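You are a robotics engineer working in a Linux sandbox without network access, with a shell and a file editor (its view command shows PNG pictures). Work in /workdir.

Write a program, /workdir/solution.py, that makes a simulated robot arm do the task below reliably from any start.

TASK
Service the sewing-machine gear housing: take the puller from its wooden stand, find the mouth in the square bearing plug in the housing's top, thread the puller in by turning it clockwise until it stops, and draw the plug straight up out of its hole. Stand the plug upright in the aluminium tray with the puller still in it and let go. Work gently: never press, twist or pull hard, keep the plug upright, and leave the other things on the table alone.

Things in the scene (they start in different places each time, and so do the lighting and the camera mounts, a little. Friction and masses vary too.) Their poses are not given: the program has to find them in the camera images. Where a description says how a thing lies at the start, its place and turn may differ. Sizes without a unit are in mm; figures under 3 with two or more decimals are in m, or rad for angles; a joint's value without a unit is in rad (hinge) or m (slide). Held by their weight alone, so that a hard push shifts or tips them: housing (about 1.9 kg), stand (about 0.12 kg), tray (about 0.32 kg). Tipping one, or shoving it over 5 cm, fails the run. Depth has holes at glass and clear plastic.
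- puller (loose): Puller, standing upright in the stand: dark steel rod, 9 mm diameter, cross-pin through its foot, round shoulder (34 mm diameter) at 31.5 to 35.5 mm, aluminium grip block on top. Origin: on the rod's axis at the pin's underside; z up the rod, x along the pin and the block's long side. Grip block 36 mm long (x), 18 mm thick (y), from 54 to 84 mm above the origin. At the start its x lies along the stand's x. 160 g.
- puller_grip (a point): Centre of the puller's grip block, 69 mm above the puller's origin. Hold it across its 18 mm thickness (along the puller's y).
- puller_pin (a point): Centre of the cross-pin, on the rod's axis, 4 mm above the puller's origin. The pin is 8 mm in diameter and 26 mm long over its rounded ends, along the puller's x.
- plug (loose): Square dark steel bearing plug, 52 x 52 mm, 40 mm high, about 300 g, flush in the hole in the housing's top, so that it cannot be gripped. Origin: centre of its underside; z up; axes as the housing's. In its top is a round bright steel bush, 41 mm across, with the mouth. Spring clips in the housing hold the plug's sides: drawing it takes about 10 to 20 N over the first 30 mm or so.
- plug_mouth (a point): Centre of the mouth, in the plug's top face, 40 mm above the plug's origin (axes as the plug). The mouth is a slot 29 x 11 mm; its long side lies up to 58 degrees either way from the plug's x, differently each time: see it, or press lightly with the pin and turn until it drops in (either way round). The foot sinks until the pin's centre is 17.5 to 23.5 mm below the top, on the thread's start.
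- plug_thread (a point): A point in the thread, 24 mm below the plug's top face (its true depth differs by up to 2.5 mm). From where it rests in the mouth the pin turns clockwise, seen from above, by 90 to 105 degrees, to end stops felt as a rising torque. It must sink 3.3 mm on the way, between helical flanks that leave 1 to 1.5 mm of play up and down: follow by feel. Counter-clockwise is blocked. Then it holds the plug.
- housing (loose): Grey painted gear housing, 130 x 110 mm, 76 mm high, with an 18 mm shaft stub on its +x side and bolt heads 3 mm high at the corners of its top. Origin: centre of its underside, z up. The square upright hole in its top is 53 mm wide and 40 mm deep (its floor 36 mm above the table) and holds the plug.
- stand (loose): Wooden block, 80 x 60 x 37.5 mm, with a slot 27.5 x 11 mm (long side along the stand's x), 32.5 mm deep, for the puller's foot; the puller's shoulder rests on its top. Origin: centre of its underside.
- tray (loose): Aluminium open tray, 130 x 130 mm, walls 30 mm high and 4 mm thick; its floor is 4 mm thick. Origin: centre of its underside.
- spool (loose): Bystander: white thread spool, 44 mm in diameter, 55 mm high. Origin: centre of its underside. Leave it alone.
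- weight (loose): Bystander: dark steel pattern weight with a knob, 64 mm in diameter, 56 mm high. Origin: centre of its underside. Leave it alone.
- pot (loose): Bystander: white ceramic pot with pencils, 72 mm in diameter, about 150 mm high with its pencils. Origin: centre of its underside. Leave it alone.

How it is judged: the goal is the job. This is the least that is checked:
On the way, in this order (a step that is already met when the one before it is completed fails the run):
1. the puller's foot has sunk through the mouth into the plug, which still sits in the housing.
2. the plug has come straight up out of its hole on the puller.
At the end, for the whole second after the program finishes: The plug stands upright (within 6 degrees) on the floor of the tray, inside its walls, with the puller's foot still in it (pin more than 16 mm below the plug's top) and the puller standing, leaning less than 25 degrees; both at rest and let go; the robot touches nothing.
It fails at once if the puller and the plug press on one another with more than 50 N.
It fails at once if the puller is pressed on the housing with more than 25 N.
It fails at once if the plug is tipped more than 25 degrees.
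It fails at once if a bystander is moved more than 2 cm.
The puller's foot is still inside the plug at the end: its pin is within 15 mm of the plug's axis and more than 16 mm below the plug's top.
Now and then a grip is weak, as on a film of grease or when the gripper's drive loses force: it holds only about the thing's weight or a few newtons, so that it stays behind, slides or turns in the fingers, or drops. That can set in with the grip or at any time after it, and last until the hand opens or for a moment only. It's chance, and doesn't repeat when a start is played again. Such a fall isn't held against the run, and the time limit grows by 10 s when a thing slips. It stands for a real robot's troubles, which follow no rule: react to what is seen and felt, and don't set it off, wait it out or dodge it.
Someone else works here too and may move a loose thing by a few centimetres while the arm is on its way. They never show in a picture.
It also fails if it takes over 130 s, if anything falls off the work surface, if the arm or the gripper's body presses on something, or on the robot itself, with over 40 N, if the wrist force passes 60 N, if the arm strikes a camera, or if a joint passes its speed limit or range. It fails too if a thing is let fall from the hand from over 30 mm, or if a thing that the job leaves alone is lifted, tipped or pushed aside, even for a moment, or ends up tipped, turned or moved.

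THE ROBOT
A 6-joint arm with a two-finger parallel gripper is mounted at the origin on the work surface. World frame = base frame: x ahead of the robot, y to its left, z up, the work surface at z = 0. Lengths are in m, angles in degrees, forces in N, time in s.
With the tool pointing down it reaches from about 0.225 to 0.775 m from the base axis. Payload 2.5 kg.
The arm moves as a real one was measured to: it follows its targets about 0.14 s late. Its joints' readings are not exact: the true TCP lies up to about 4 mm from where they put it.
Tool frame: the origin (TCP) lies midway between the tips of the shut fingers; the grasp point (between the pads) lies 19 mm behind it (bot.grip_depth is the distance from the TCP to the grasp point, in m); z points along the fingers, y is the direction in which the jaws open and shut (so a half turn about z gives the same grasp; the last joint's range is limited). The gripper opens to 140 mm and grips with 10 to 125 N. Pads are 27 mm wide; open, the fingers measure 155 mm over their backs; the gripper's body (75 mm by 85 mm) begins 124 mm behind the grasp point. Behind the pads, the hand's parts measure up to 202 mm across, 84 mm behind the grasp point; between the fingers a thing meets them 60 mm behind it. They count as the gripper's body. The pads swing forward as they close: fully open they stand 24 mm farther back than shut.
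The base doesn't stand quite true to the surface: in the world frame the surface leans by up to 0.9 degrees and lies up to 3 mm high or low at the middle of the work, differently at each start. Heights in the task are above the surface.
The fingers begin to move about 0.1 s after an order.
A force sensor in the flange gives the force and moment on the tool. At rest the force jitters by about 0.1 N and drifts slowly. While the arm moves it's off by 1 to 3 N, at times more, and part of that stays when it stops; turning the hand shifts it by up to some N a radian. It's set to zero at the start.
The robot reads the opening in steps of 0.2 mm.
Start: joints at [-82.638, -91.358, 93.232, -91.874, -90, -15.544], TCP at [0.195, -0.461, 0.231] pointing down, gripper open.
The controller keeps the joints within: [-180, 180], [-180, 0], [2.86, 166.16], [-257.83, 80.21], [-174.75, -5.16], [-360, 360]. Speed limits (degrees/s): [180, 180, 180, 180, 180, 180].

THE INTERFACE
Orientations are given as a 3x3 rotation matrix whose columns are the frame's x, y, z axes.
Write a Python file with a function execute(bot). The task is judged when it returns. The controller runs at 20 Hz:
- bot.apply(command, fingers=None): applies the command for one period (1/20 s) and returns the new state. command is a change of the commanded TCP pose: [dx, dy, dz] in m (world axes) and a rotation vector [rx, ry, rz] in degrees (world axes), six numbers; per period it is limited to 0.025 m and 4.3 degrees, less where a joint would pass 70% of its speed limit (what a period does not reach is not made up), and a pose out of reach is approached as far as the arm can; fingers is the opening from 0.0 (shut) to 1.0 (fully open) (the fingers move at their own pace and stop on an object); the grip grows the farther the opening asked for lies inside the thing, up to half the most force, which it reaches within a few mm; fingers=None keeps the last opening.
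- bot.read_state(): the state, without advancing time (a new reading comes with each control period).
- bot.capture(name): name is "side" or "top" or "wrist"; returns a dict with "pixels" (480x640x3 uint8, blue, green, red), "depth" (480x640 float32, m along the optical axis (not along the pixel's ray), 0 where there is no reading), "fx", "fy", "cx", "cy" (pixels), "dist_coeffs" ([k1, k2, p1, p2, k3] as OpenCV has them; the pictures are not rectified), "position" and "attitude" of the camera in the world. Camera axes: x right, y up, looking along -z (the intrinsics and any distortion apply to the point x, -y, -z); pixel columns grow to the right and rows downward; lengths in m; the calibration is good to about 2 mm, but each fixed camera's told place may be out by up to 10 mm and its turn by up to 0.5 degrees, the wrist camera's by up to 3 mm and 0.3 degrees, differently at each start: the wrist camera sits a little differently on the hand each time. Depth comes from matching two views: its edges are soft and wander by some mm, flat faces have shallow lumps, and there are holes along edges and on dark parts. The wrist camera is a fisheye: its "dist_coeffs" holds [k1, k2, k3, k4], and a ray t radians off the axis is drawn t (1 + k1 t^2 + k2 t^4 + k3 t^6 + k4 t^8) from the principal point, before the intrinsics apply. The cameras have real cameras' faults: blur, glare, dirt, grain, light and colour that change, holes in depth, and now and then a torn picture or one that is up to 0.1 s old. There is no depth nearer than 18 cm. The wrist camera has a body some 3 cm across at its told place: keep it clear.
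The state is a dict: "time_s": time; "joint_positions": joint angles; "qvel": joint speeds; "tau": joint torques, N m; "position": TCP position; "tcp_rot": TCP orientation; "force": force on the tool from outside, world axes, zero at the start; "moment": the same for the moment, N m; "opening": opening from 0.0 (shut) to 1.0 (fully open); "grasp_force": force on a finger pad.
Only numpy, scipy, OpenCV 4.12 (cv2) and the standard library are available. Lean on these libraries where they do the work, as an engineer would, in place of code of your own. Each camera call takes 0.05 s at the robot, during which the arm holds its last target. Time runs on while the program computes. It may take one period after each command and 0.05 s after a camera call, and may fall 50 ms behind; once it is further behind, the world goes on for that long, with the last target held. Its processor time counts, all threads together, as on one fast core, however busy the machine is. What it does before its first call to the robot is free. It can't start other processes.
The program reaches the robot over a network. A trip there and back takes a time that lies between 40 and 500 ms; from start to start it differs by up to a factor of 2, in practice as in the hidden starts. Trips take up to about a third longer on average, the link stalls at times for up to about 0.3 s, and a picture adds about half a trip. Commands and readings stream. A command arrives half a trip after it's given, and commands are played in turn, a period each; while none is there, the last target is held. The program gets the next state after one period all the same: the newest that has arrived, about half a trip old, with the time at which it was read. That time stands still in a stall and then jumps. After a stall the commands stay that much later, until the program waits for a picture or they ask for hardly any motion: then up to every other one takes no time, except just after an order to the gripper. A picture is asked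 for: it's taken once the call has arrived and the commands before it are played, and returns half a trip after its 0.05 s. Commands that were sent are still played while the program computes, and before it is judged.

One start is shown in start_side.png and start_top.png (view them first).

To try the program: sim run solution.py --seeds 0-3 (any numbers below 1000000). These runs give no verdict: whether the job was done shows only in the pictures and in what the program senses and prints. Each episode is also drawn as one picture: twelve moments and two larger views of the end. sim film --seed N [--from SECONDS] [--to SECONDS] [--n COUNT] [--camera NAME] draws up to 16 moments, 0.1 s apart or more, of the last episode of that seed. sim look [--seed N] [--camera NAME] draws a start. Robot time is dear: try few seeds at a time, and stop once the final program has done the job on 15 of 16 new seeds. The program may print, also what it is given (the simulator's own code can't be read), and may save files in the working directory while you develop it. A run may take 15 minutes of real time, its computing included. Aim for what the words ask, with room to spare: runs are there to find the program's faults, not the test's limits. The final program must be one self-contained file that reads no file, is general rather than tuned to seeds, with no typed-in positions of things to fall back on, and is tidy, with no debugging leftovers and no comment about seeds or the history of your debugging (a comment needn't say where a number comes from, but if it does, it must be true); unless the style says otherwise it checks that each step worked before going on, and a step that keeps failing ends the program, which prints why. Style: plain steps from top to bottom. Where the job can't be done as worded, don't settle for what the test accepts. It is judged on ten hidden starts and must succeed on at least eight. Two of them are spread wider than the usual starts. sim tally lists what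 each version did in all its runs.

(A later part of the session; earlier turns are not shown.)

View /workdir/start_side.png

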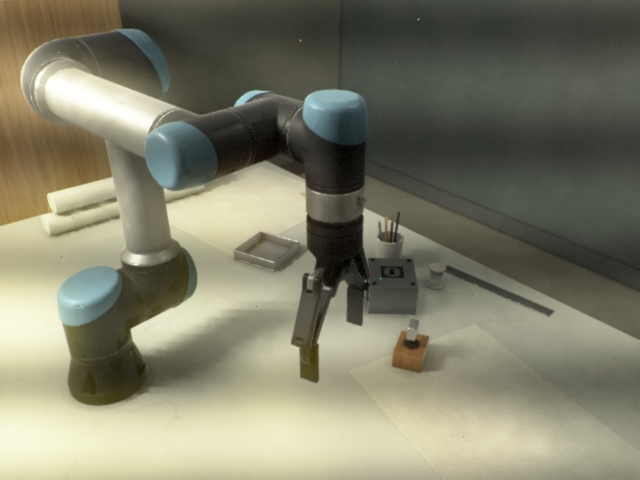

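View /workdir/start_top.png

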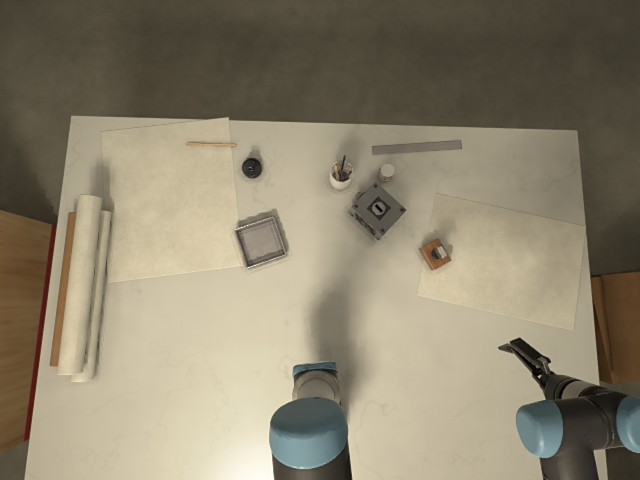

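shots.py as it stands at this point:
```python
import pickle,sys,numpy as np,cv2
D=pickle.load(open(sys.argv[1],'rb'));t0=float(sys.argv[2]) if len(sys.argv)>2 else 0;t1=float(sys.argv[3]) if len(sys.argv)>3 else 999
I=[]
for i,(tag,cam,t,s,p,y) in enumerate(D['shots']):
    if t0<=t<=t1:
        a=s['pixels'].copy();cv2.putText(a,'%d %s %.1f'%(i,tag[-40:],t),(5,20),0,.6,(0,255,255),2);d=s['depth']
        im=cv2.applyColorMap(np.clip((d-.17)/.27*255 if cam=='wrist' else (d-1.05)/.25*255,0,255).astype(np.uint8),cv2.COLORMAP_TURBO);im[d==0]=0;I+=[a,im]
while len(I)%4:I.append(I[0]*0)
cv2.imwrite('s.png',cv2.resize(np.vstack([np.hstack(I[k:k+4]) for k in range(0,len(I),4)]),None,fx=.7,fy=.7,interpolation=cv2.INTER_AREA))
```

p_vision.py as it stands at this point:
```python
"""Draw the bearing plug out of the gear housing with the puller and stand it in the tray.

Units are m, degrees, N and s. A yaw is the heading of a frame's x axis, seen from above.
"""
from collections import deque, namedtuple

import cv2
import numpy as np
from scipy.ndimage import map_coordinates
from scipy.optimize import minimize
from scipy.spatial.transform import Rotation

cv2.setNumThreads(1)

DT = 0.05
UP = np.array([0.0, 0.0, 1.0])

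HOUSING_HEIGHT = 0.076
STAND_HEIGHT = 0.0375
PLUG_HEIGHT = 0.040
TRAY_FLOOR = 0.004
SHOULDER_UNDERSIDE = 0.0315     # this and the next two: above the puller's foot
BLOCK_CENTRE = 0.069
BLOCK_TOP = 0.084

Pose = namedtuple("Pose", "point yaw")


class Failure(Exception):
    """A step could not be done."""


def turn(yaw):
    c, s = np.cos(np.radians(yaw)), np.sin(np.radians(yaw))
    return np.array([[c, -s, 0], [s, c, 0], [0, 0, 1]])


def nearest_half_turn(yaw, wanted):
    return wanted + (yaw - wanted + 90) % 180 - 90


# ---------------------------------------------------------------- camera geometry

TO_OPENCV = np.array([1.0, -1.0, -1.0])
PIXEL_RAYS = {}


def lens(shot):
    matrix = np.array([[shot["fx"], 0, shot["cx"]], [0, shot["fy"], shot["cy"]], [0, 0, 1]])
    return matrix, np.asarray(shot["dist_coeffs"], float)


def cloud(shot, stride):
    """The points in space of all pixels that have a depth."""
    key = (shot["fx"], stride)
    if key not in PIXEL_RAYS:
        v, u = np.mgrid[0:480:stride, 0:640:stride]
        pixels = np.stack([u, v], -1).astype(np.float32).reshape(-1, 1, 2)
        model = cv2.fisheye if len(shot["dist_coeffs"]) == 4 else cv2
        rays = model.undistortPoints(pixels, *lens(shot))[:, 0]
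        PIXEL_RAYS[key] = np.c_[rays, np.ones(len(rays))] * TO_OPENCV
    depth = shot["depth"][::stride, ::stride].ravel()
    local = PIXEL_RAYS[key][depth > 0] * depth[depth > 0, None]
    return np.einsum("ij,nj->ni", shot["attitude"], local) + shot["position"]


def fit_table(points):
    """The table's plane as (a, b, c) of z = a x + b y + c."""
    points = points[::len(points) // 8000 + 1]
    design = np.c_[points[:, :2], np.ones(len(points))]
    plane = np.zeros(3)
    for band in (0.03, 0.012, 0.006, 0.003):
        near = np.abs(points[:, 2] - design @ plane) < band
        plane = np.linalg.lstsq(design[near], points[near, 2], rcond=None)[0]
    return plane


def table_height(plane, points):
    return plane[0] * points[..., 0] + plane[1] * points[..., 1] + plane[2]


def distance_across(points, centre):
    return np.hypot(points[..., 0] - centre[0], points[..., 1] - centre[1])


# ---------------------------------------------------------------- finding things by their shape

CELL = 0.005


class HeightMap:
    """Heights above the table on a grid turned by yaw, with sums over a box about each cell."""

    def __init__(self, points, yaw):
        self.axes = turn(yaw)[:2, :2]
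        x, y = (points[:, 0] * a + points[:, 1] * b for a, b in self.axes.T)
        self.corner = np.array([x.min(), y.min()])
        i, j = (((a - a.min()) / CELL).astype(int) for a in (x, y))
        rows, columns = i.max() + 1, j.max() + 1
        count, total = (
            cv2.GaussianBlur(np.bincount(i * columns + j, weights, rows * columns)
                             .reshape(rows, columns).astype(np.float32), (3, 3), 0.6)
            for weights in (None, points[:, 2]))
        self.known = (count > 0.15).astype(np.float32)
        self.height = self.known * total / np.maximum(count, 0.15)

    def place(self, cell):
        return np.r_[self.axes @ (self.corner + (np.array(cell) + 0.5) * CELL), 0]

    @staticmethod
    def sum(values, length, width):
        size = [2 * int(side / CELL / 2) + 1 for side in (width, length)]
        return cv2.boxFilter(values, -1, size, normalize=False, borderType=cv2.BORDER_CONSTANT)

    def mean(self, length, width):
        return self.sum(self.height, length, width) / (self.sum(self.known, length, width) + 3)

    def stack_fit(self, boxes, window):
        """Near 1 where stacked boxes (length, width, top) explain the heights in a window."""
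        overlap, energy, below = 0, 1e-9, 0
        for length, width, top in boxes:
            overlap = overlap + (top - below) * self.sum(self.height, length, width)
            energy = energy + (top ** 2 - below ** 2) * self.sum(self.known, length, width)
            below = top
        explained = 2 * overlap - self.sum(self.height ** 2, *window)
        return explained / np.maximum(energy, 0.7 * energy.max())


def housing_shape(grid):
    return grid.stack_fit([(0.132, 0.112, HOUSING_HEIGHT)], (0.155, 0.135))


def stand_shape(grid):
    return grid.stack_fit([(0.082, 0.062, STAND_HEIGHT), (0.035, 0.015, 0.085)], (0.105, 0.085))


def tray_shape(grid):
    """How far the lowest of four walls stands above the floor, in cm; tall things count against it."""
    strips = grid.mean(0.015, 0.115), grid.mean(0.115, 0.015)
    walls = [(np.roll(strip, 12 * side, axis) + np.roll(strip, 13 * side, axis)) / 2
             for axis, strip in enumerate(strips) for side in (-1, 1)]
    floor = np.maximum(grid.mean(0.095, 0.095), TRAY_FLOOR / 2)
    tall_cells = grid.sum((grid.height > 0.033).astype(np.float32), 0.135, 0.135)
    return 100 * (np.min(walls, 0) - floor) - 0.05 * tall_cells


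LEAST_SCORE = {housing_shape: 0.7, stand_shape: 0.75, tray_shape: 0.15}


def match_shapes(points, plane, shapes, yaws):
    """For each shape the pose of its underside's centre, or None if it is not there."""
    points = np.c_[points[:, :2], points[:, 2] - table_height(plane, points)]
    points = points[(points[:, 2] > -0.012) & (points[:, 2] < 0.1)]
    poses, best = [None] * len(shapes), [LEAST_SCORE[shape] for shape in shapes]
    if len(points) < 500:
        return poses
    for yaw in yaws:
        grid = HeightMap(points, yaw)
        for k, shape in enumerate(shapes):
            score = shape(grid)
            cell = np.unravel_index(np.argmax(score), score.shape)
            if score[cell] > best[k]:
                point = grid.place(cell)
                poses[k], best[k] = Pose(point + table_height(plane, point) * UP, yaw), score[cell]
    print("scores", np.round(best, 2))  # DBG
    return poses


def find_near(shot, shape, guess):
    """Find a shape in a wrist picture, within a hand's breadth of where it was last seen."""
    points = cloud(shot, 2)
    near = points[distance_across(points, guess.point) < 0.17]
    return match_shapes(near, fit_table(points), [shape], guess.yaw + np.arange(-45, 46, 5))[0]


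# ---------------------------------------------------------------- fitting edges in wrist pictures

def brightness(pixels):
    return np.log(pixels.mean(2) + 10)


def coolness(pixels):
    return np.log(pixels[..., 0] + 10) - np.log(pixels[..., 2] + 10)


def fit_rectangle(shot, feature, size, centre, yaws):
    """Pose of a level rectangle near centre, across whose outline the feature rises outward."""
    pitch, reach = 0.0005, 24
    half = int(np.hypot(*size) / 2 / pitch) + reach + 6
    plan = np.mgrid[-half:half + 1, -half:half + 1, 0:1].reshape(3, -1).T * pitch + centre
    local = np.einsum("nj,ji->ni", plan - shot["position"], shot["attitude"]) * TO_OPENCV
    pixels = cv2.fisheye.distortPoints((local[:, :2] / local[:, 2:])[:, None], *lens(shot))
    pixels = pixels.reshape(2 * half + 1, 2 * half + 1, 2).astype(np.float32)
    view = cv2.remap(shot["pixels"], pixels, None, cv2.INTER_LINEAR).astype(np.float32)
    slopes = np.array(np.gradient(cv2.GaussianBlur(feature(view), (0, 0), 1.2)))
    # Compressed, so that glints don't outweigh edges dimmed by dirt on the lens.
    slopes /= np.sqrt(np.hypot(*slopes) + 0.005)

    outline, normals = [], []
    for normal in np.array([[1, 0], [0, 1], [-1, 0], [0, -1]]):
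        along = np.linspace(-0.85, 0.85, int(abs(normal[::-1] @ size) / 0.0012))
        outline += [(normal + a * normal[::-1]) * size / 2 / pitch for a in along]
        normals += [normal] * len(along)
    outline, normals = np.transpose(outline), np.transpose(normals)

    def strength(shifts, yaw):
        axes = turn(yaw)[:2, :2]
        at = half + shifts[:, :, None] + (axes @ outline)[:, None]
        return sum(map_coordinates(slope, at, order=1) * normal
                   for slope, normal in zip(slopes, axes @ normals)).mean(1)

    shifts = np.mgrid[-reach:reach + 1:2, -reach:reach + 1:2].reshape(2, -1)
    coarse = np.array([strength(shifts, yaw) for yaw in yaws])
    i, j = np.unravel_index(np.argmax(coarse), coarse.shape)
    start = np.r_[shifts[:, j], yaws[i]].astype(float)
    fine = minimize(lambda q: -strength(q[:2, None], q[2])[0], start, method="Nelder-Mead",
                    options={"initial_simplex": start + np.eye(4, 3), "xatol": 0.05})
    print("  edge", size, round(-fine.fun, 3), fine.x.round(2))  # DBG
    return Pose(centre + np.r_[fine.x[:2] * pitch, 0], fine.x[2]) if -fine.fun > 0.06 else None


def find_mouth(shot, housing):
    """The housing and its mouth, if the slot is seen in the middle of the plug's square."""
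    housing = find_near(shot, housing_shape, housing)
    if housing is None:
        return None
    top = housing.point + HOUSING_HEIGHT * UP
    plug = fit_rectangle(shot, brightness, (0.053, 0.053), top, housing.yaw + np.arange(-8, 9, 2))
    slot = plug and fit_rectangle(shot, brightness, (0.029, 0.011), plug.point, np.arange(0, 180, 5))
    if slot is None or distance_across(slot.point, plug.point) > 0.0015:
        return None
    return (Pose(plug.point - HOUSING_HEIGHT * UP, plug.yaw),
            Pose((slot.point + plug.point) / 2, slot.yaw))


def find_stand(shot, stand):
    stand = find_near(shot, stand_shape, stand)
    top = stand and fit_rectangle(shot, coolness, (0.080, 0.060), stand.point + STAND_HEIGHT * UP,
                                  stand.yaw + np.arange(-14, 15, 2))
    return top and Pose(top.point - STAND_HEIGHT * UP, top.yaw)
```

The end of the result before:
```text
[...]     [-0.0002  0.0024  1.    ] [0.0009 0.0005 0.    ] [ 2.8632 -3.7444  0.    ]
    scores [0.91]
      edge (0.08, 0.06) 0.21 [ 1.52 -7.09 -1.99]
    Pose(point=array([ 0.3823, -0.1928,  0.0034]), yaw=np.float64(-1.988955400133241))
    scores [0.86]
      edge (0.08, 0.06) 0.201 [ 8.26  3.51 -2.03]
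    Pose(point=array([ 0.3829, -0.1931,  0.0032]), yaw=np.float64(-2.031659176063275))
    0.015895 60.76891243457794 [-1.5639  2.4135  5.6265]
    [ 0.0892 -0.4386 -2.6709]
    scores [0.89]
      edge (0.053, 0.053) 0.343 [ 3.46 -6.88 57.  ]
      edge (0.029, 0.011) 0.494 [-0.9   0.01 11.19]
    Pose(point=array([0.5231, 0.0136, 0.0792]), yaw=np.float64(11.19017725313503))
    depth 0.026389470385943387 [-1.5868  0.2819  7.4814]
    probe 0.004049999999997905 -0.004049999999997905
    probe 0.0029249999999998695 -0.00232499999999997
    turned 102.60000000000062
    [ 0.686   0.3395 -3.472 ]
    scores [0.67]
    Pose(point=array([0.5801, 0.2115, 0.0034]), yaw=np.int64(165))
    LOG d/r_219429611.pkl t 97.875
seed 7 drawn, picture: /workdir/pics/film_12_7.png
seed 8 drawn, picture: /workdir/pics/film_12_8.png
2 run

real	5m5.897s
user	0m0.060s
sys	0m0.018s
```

```bash
cd /workdir; python3 plot.py d/r_219412629.pkl 15 97; python3 shots.py d/r_219429611.pkl 15; python3 plot.py d/r_219429611.pkl 55 84 p2.png
```

View /workdir/p.png

View /workdir/p2.png

View /workdir/s.png

View /workdir/pics/film_12_8.png

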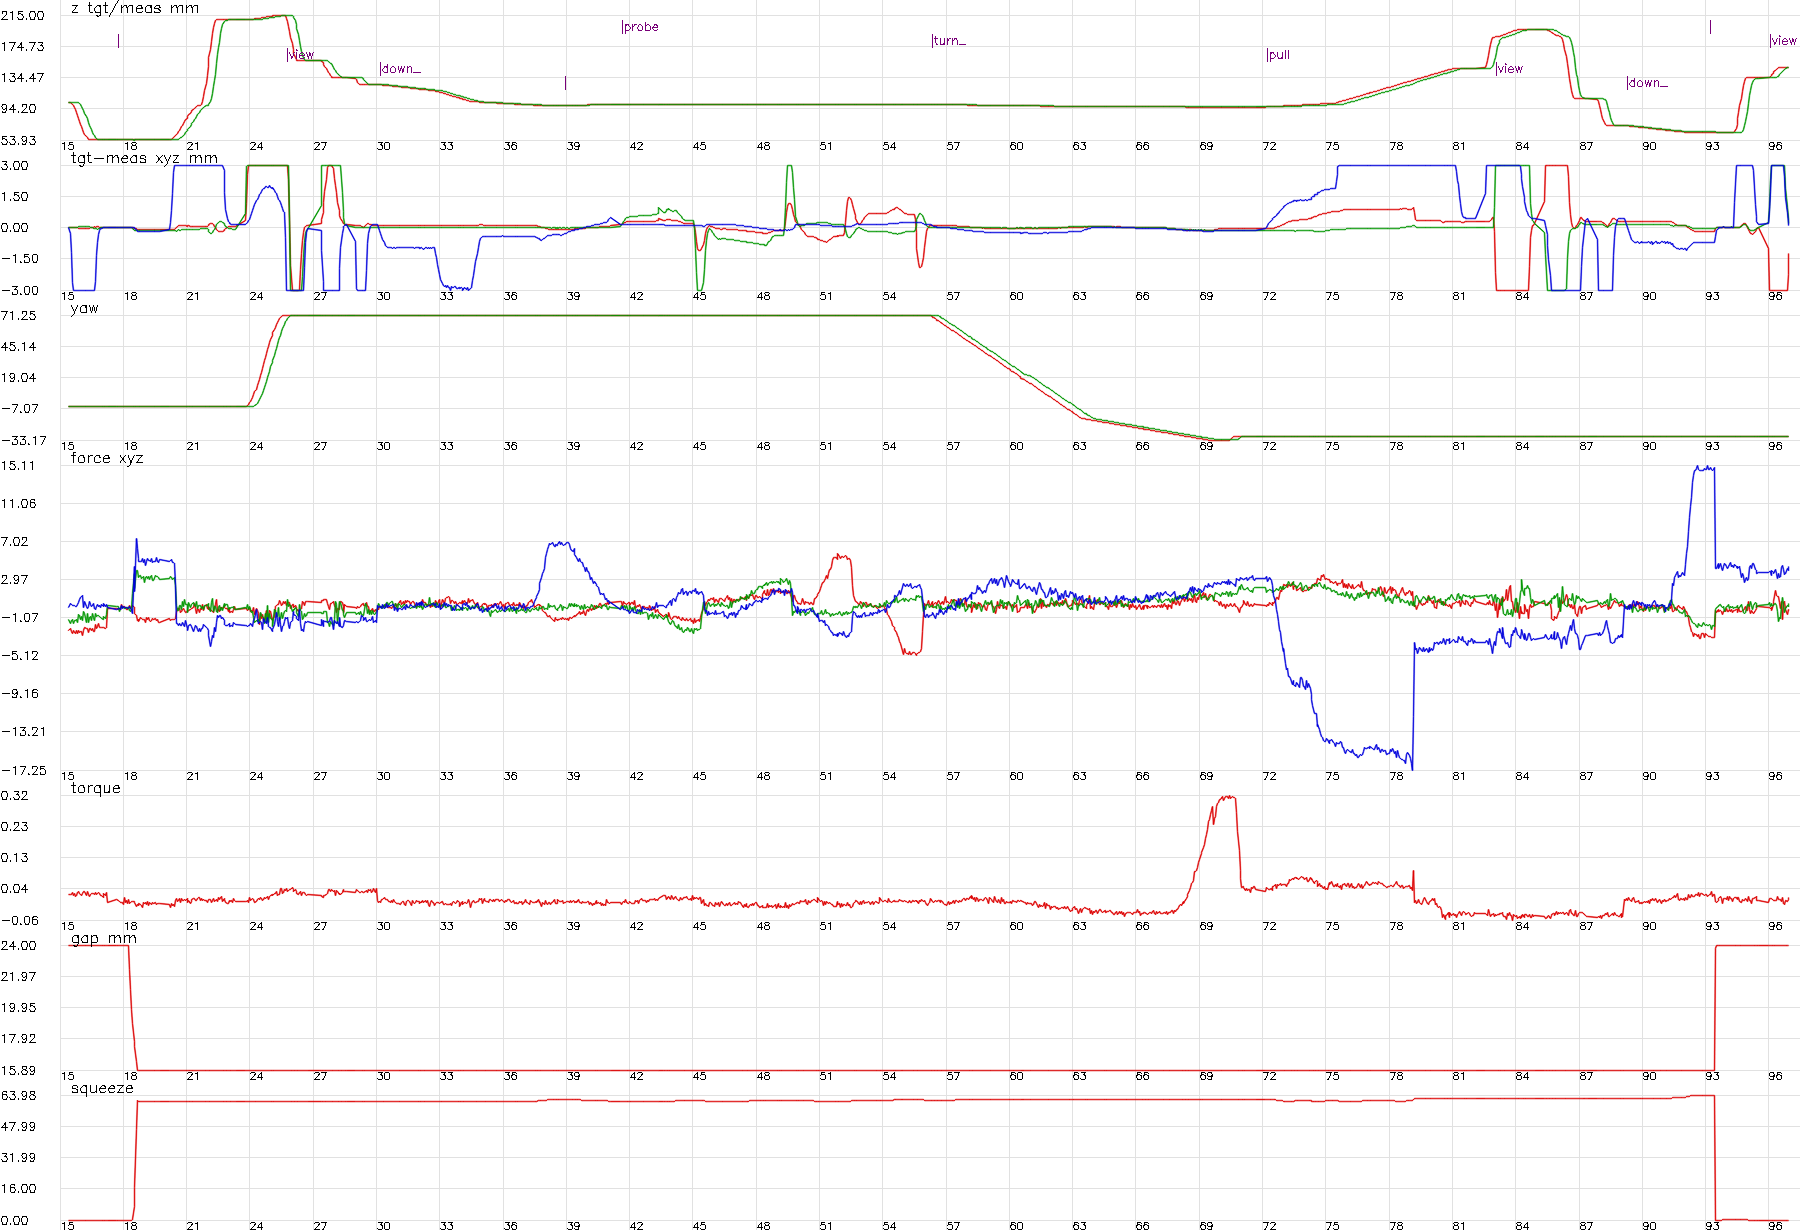

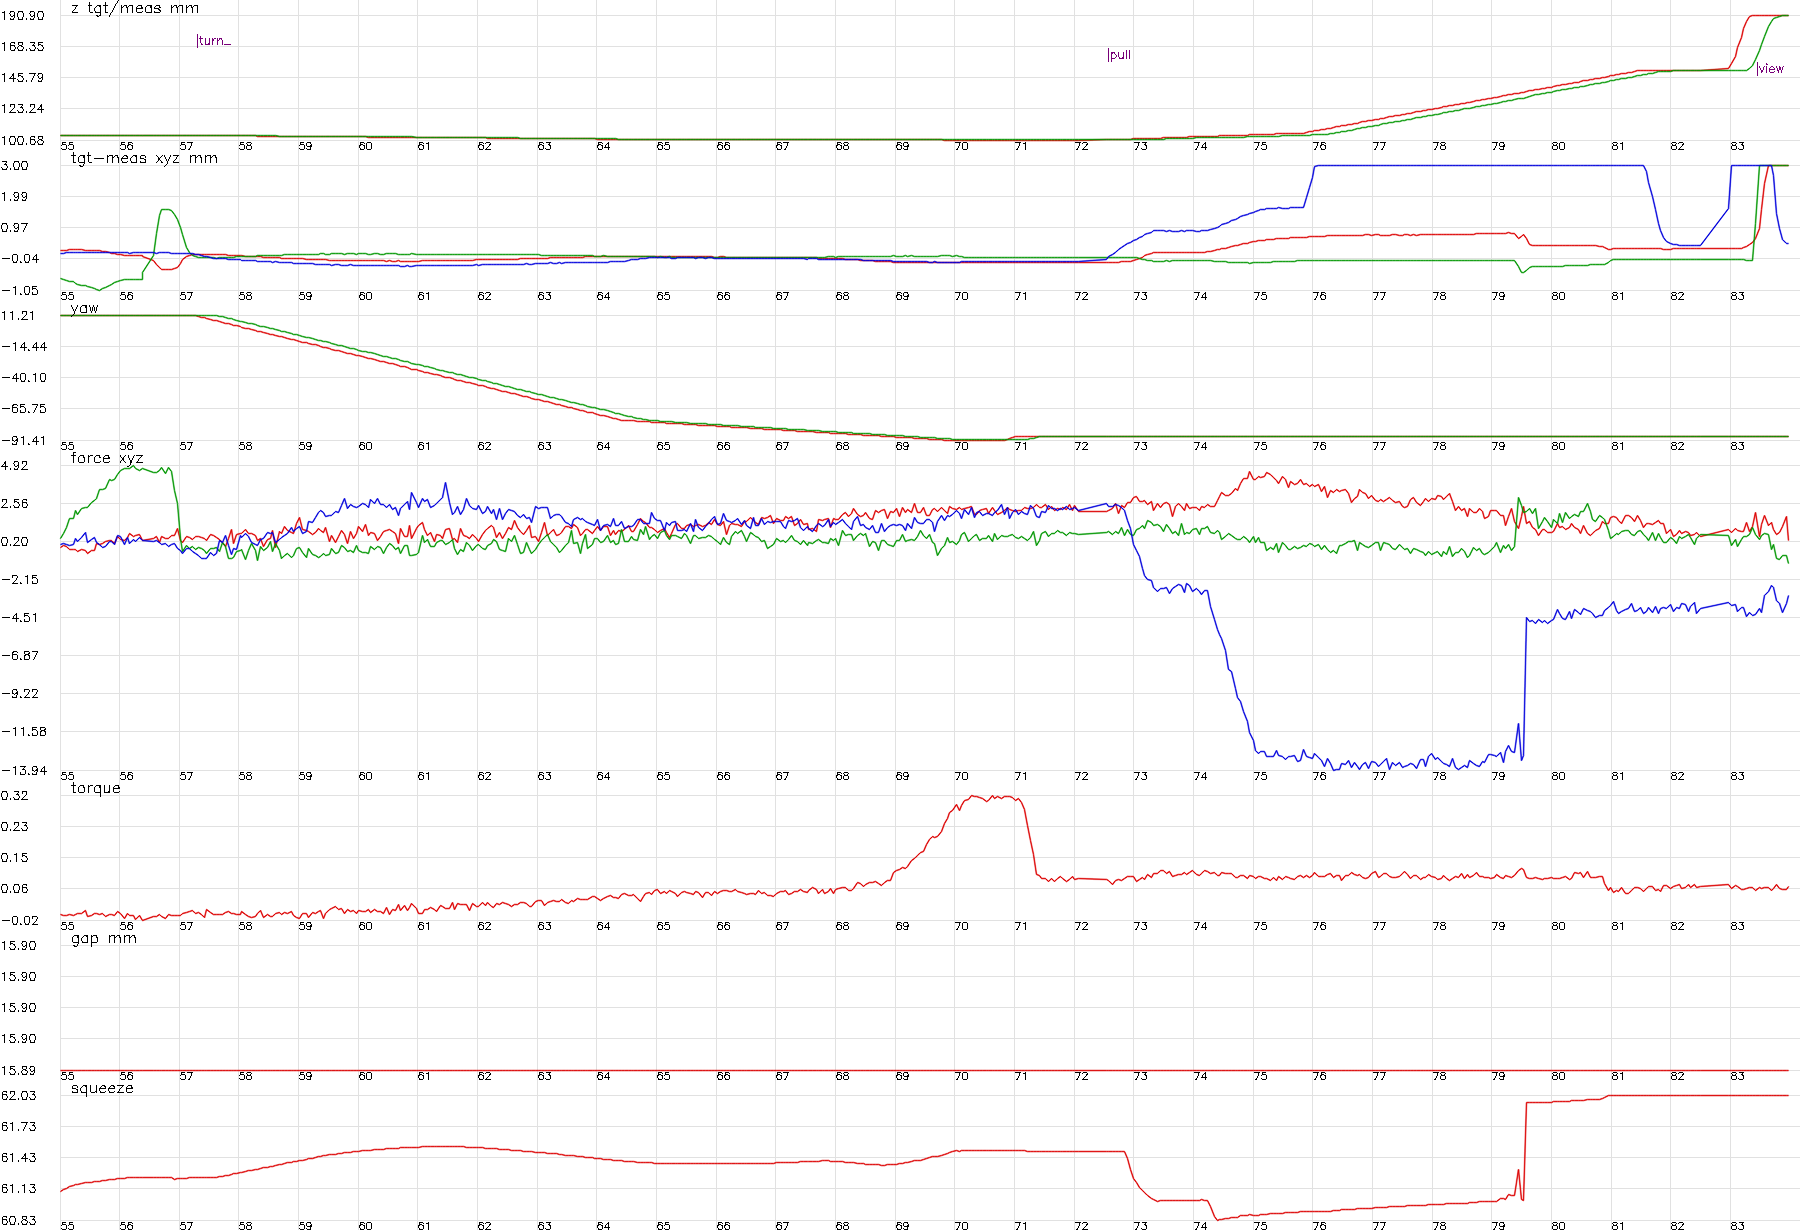

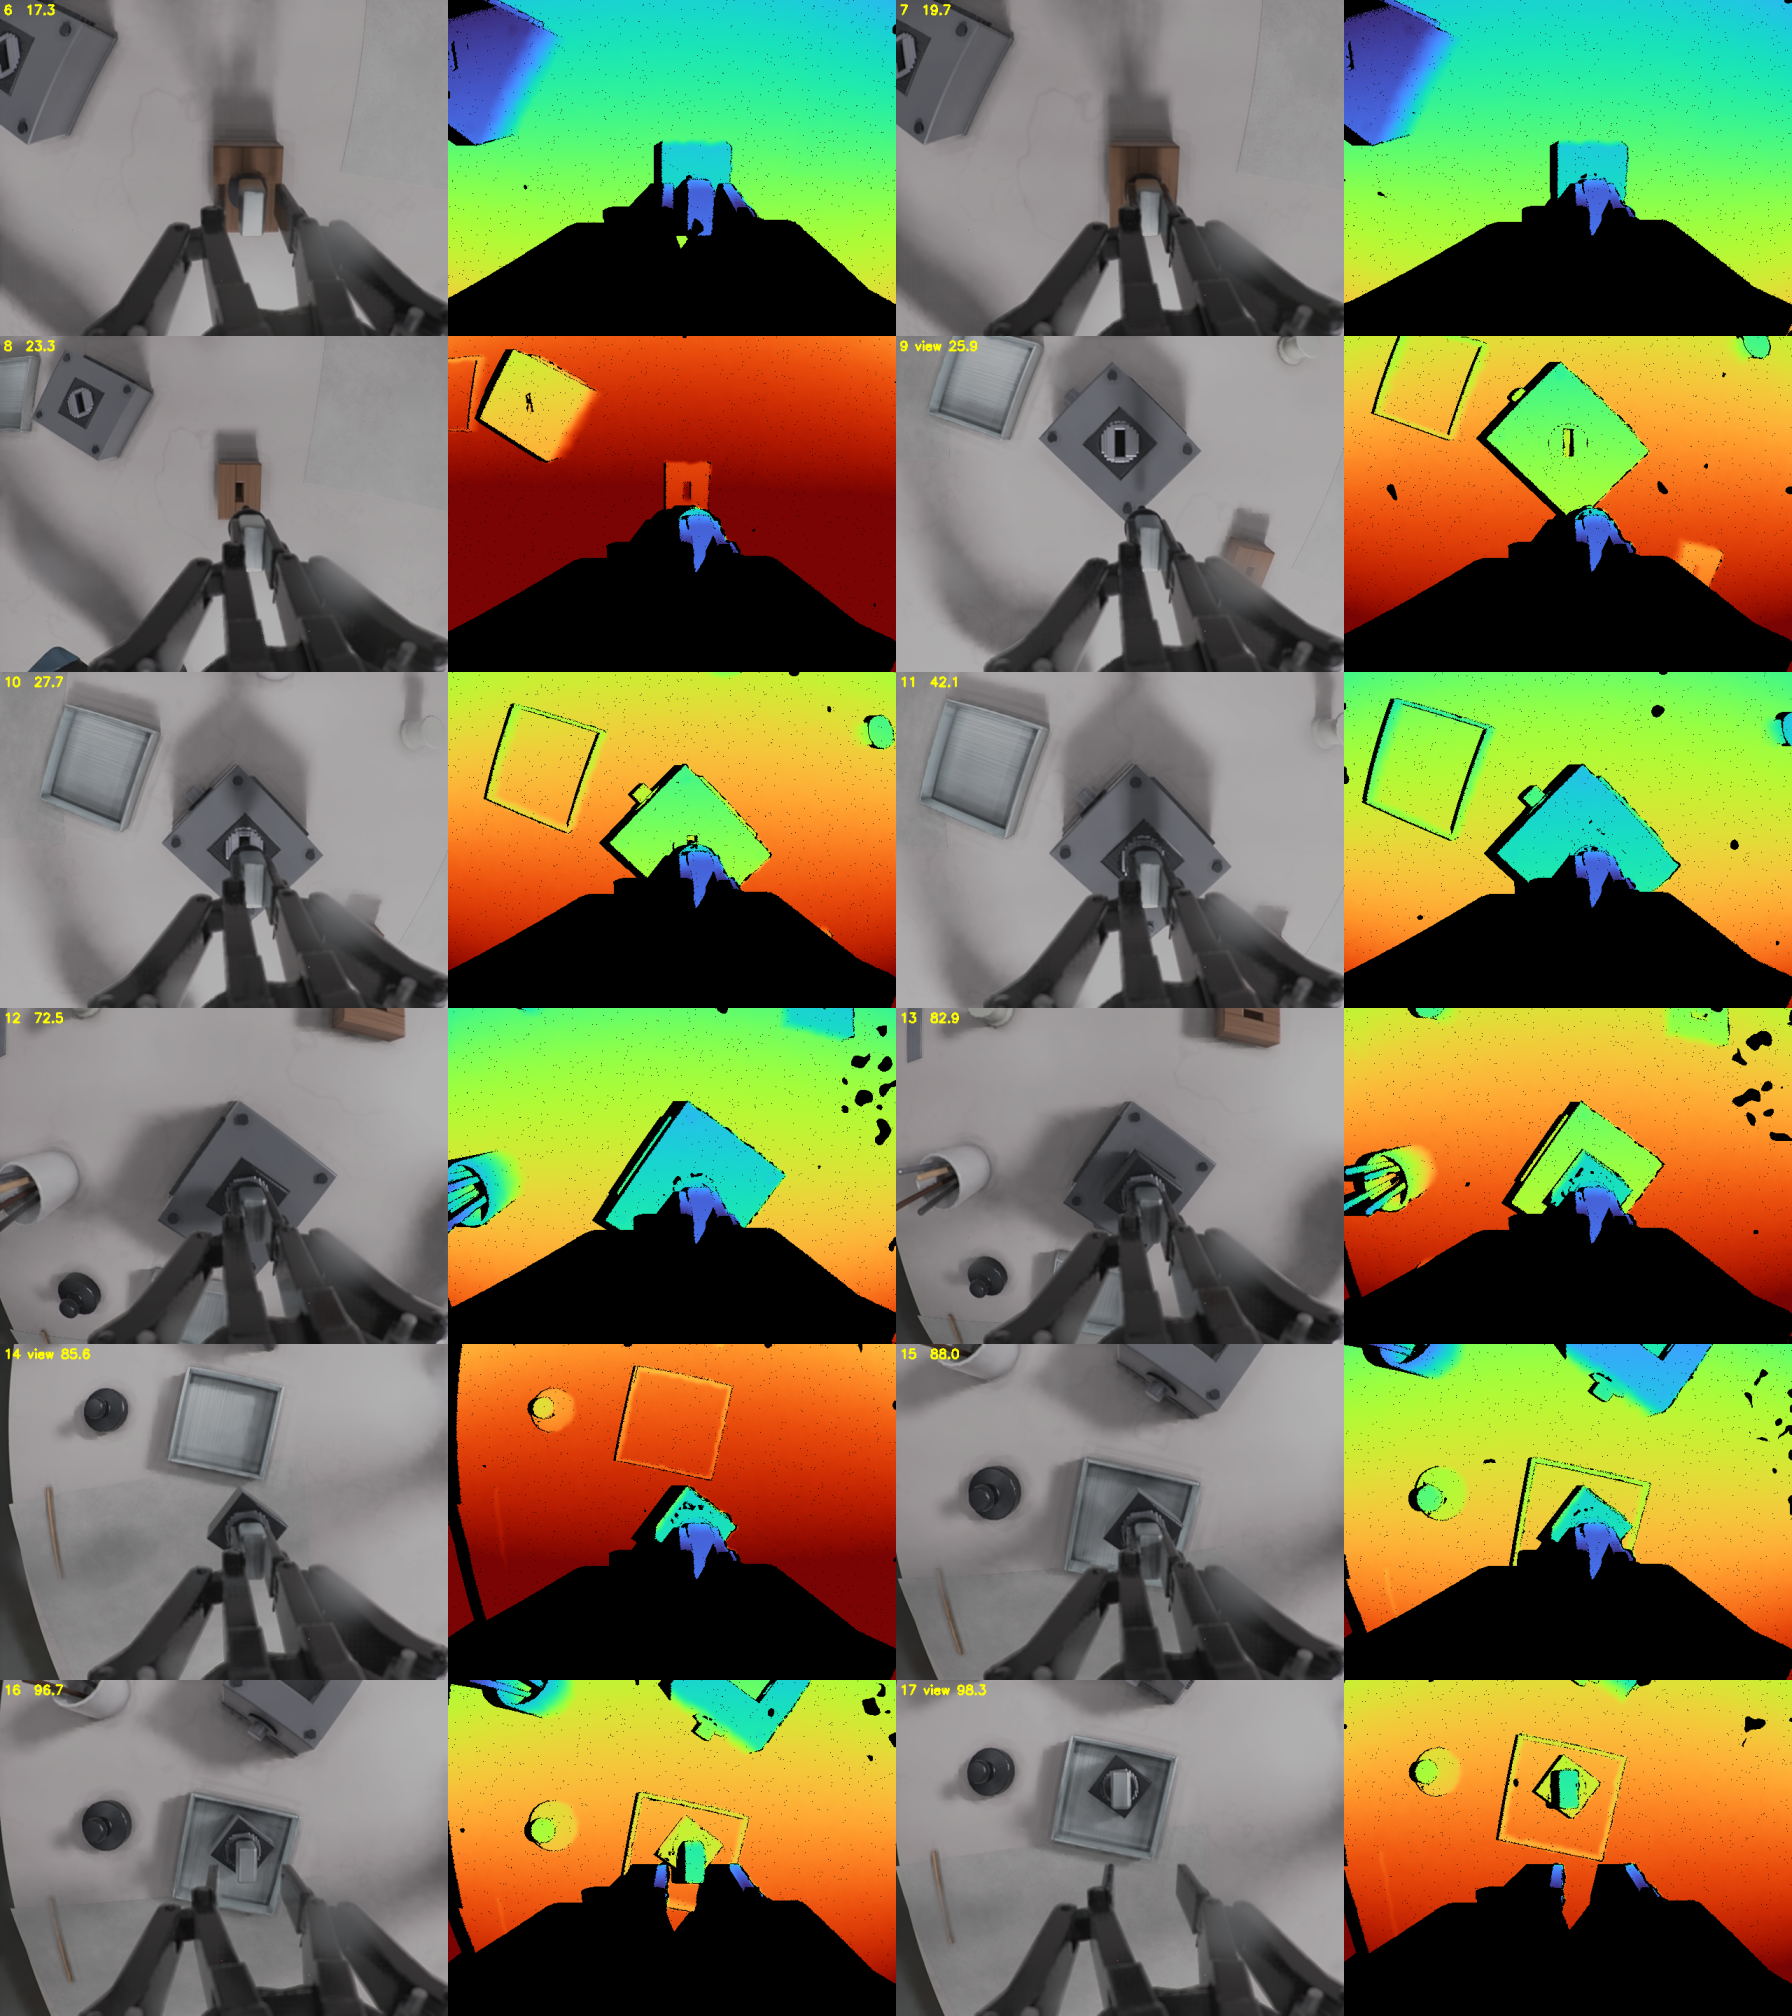

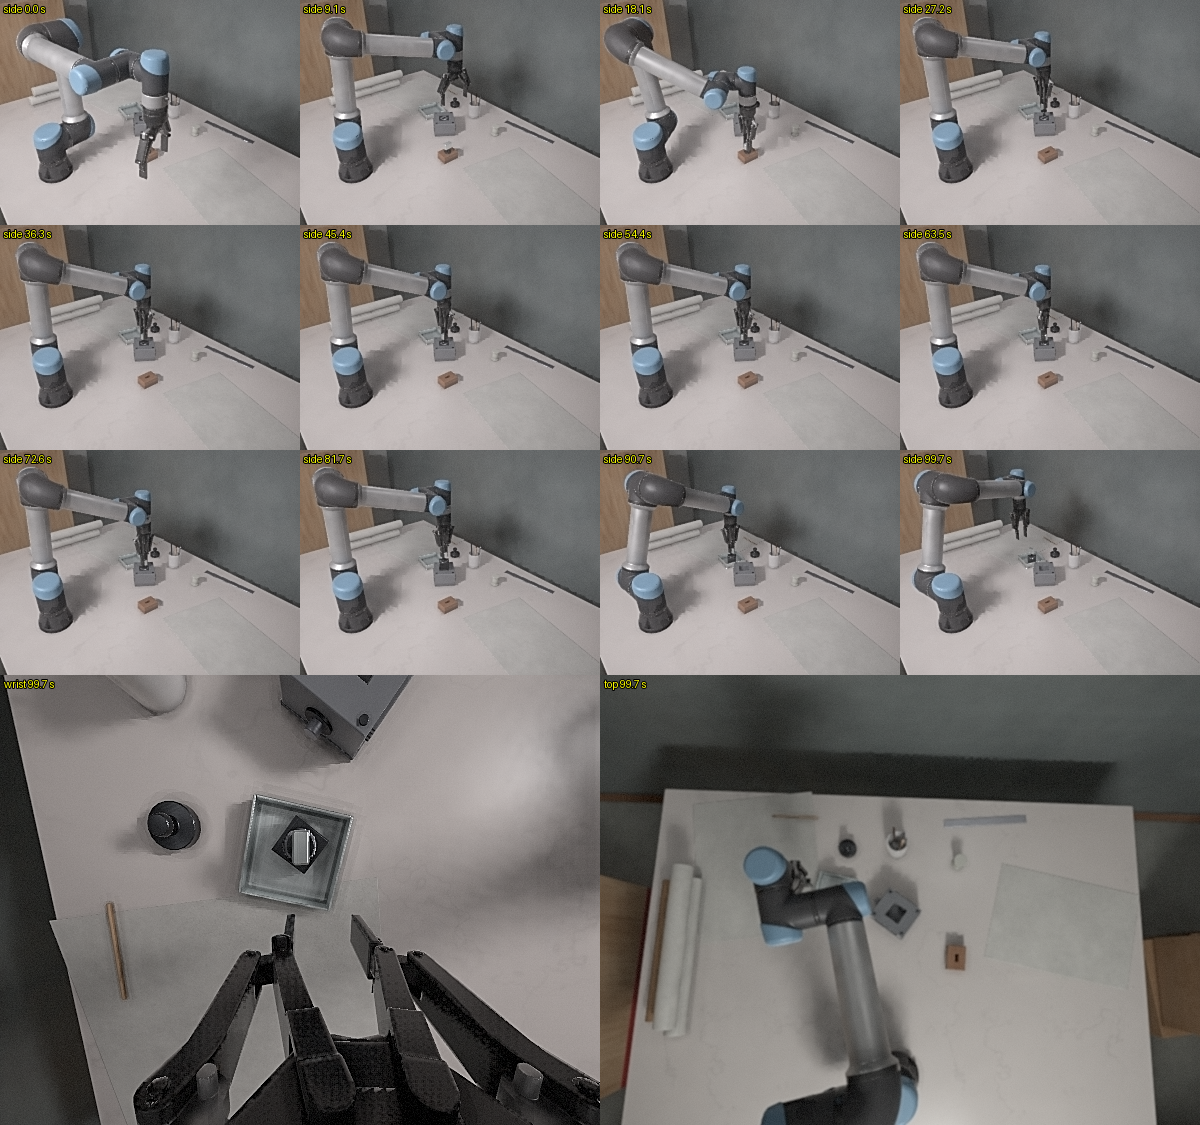

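```bash
cd /workdir; python3 - <<'E'
s=open('p_vision.py').read()
s=s.replace('''LEAST_SCORE = {housing_shape: 0.7, stand_shape: 0.75, tray_shape: 0.15}''','''def near_tray_shape(grid):
    """From close by the tray's floor shows above the table, so a part of the tray is enough."""
    raised = (grid.height > TRAY_FLOOR / 2) & (grid.height < 0.035)
    votes = grid.known * np.where(raised, 1, -1).astype(np.float32)
    walls = (grid.height > 0.012).astype(np.float32)
    cells = (grid.sum(votes, 0.125, 0.125) + grid.sum(votes, 0.145, 0.145)) / 2
    return (cells - 2 * grid.sum(walls, 0.112, 0.112)) * (CELL / 0.130) ** 2


LEAST_SCORE = {housing_shape: 0.6, stand_shape: 0.75, tray_shape: 0.15, near_tray_shape: 0.15}''')
s+='''

def find_block(shot, guess):
    """The top of the grip block of a puller that stands in the plug, nearest to a guessed point."""
    points = cloud(shot, 1)
    height = points[:, 2] - table_height(fit_table(points), points)
    points = points[(height > 0.088) & (height < 0.18) & (distance_across(points, guess) < 0.2)]
    cells = ((points[:, :2] - guess[:2] + 0.2) / 0.002).astype(int)
    taken = np.zeros((201, 201), np.uint8)
    taken[tuple(cells.T)] = 1
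    labels = cv2.connectedComponents(taken)[1][tuple(cells.T)]
    blocks = []
    for label in np.flatnonzero(np.bincount(labels) > 200):
        lump = points[labels == label]
        top = np.percentile(lump[:, 2], 92)
        face = lump[lump[:, 2] > top - 0.005]
        centre, sides, yaw = cv2.minAreaRect(np.float32(face[:, :2] * 1000))
        if 30 < max(sides) < 43 and 13 < min(sides) < 24:
            blocks.append(Pose(np.r_[np.array(centre) / 1000, np.median(face[:, 2])],
                               yaw + 90 * (sides[0] < sides[1])))
    return min(blocks, key=lambda block: distance_across(block.point, guess), default=None)
'''
open('p_vision.py','w').write(s)
E
cat > t3.py <<'E'
from p_vision import *
import pickle,glob,time
np.set_printoptions(precision=4,suppress=True)
for f in sorted(glob.glob('d/r_*')):
    D=pickle.load(open(f,'rb'))
    for k,(tag,cam,t,s,p,y) in enumerate(D['shots']):
        if k<5: continue
        P=(cloud(s,1)-p)@turn(y)
        S=P[(abs(P[:,1])<.005)&(abs(P[:,0])<.04)&(abs(P[:,2])<.06)]
        Q=S[abs(S[:,0])<.013]
        if len(Q)>50:
            z=np.median(Q[:,2]);Q=Q[abs(Q[:,2]-z)<.003];b,a=np.polyfit(Q[:,0],Q[:,2],1)
            F=S[abs(S[:,2]-a-b*S[:,0])<.002]
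            G=S[(S[:,2]<a-.008)&(S[:,2]>a-.022)]
            print(k,len(Q),'top %.2f pitch %.2f front %.2f face %.2f'%(a*1e3,np.degrees(b),np.percentile(F[:,0],98)*1e3,np.median(G[:,0])*1e3))
        if k==9: h,m=find_mouth(s,Pose(p+turn(y)@[.07,.02,0],45));print(m)
        if k==10: print(fit_rectangle(s,brightness,(.053,.053),m.point,[h.yaw]),find_near(s,housing_shape,h))
        if k==14: T=find_near(s,tray_shape,Pose(p+turn(y)@[.11,.02,0],0));print(T)
        if k>=14: print(find_near(s,near_tray_shape,T))
        if k>=16: print(find_block(s,p),p,y)
E
python3 t3.py
```

```text
5 667 top -15.16 pitch 0.09 front 17.77 face 19.20
6 923 top 33.54 pitch -0.36 front 18.31 face 18.90
7 820 top 33.49 pitch -0.46 front 18.30 face 18.83
8 757 top 33.37 pitch -0.06 front 18.21 face 18.70
9 824 top 33.41 pitch -0.46 front 18.03 face 18.90
scores [0.89]
  edge (0.053, 0.053) 0.361 [ 9.19 -0.38 37.71]
  edge (0.029, 0.011) 0.472 [ 0.69  0.46 71.28]
Pose(point=array([0.5671, 0.1391, 0.0723]), yaw=np.float64(71.27621909159781))
10 822 top 33.37 pitch -0.55 front 18.00 face 18.73
  edge (0.053, 0.053) 0.268 [ 2.48  1.14 37.98]
scores [0.91]
Pose(point=array([0.5684, 0.1396, 0.0723]), yaw=np.float64(37.98172969269167)) Pose(point=array([ 0.5653,  0.1412, -0.0037]), yaw=np.float64(37.70875456625441))
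11 821 top 33.36 pitch -0.84 front 18.35 face 18.57
12 820 top 33.42 pitch -0.60 front 17.78 face 18.38
13 813 top 33.47 pitch -0.34 front 18.44 face 18.67
14 824 top 33.39 pitch -0.54 front 18.25 face 18.57
scores [0.74]
Pose(point=array([ 0.4885,  0.3822, -0.0023]), yaw=np.int64(25))
scores [1.05]
Pose(point=array([ 0.491 ,  0.3833, -0.0023]), yaw=np.int64(25))
15 814 top 33.32 pitch 0.07 front 17.99 face 18.93
scores [0.15]
Pose(point=array([ 0.4879,  0.3792, -0.0028]), yaw=np.int64(25))
scores [0.15]
None
None [0.4884 0.3821 0.1339] -30.172166831989415
scores [0.21]
Pose(point=array([ 0.4876,  0.3791, -0.0025]), yaw=np.int64(25))
Pose(point=array([0.481 , 0.3658, 0.096 ]), yaw=150.36818313598633) [0.4179 0.4    0.1477] -30.172791018212422
5 679 top -15.33 pitch -0.29 front 16.98 face 17.91
6 744 top 33.27 pitch 0.10 front 18.07 face 18.81
7 809 top 33.12 pitch -0.14 front 18.11 face 18.52
8 810 top 33.08 pitch 0.04 front 18.20 face 18.90
9 803 top 33.15 pitch -0.30 front 18.52 face 18.87
scores [0.89]
  edge (0.053, 0.053) 0.343 [ 3.95 -6.9  57.02]
  edge (0.029, 0.011) 0.493 [-0.9   0.01 11.2 ]
Pose(point=array([0.5231, 0.0136, 0.0792]), yaw=np.float64(11.195511349074152))
10 806 top 33.16 pitch -0.80 front 18.19 face 18.47
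  edge (0.053, 0.053) 0.273 [ 1.54  0.1  55.79]
scores [0.92]
Pose(point=array([0.5239, 0.0137, 0.0792]), yaw=np.float64(55.785792124070454)) Pose(point=array([0.5254, 0.0124, 0.0029]), yaw=np.float64(57.01664829719109))
11 802 top 33.02 pitch -0.12 front 18.50 face 18.73
12 799 top 33.12 pitch 0.12 front 18.13 face 18.55
13 799 top 33.01 pitch 0.16 front 17.97 face 18.56
14 800 top 33.04 pitch 0.11 front 17.96 face 18.45
scores [0.67]
Pose(point=array([0.5807, 0.2125, 0.0034]), yaw=np.int64(-15))
scores [1.06]
Pose(point=array([0.5782, 0.2104, 0.0034]), yaw=np.int64(-10))
15 804 top 33.14 pitch 0.11 front 17.71 face 18.54
scores [0.15]
None
16 589 top -35.56 pitch 0.51 front 16.93 face 18.09
scores [0.15]
None
Pose(point=array([0.5786, 0.2107, 0.1019]), yaw=92.6011757850647) [0.5801 0.2115 0.1378] -88.40920997560777
scores [0.27]
Pose(point=array([0.5856, 0.2246, 0.0033]), yaw=np.int64(-10))
Pose(point=array([0.5799, 0.2114, 0.1021]), yaw=91.80537331104279) [0.5582 0.2809 0.1534] -88.40919038108439
```

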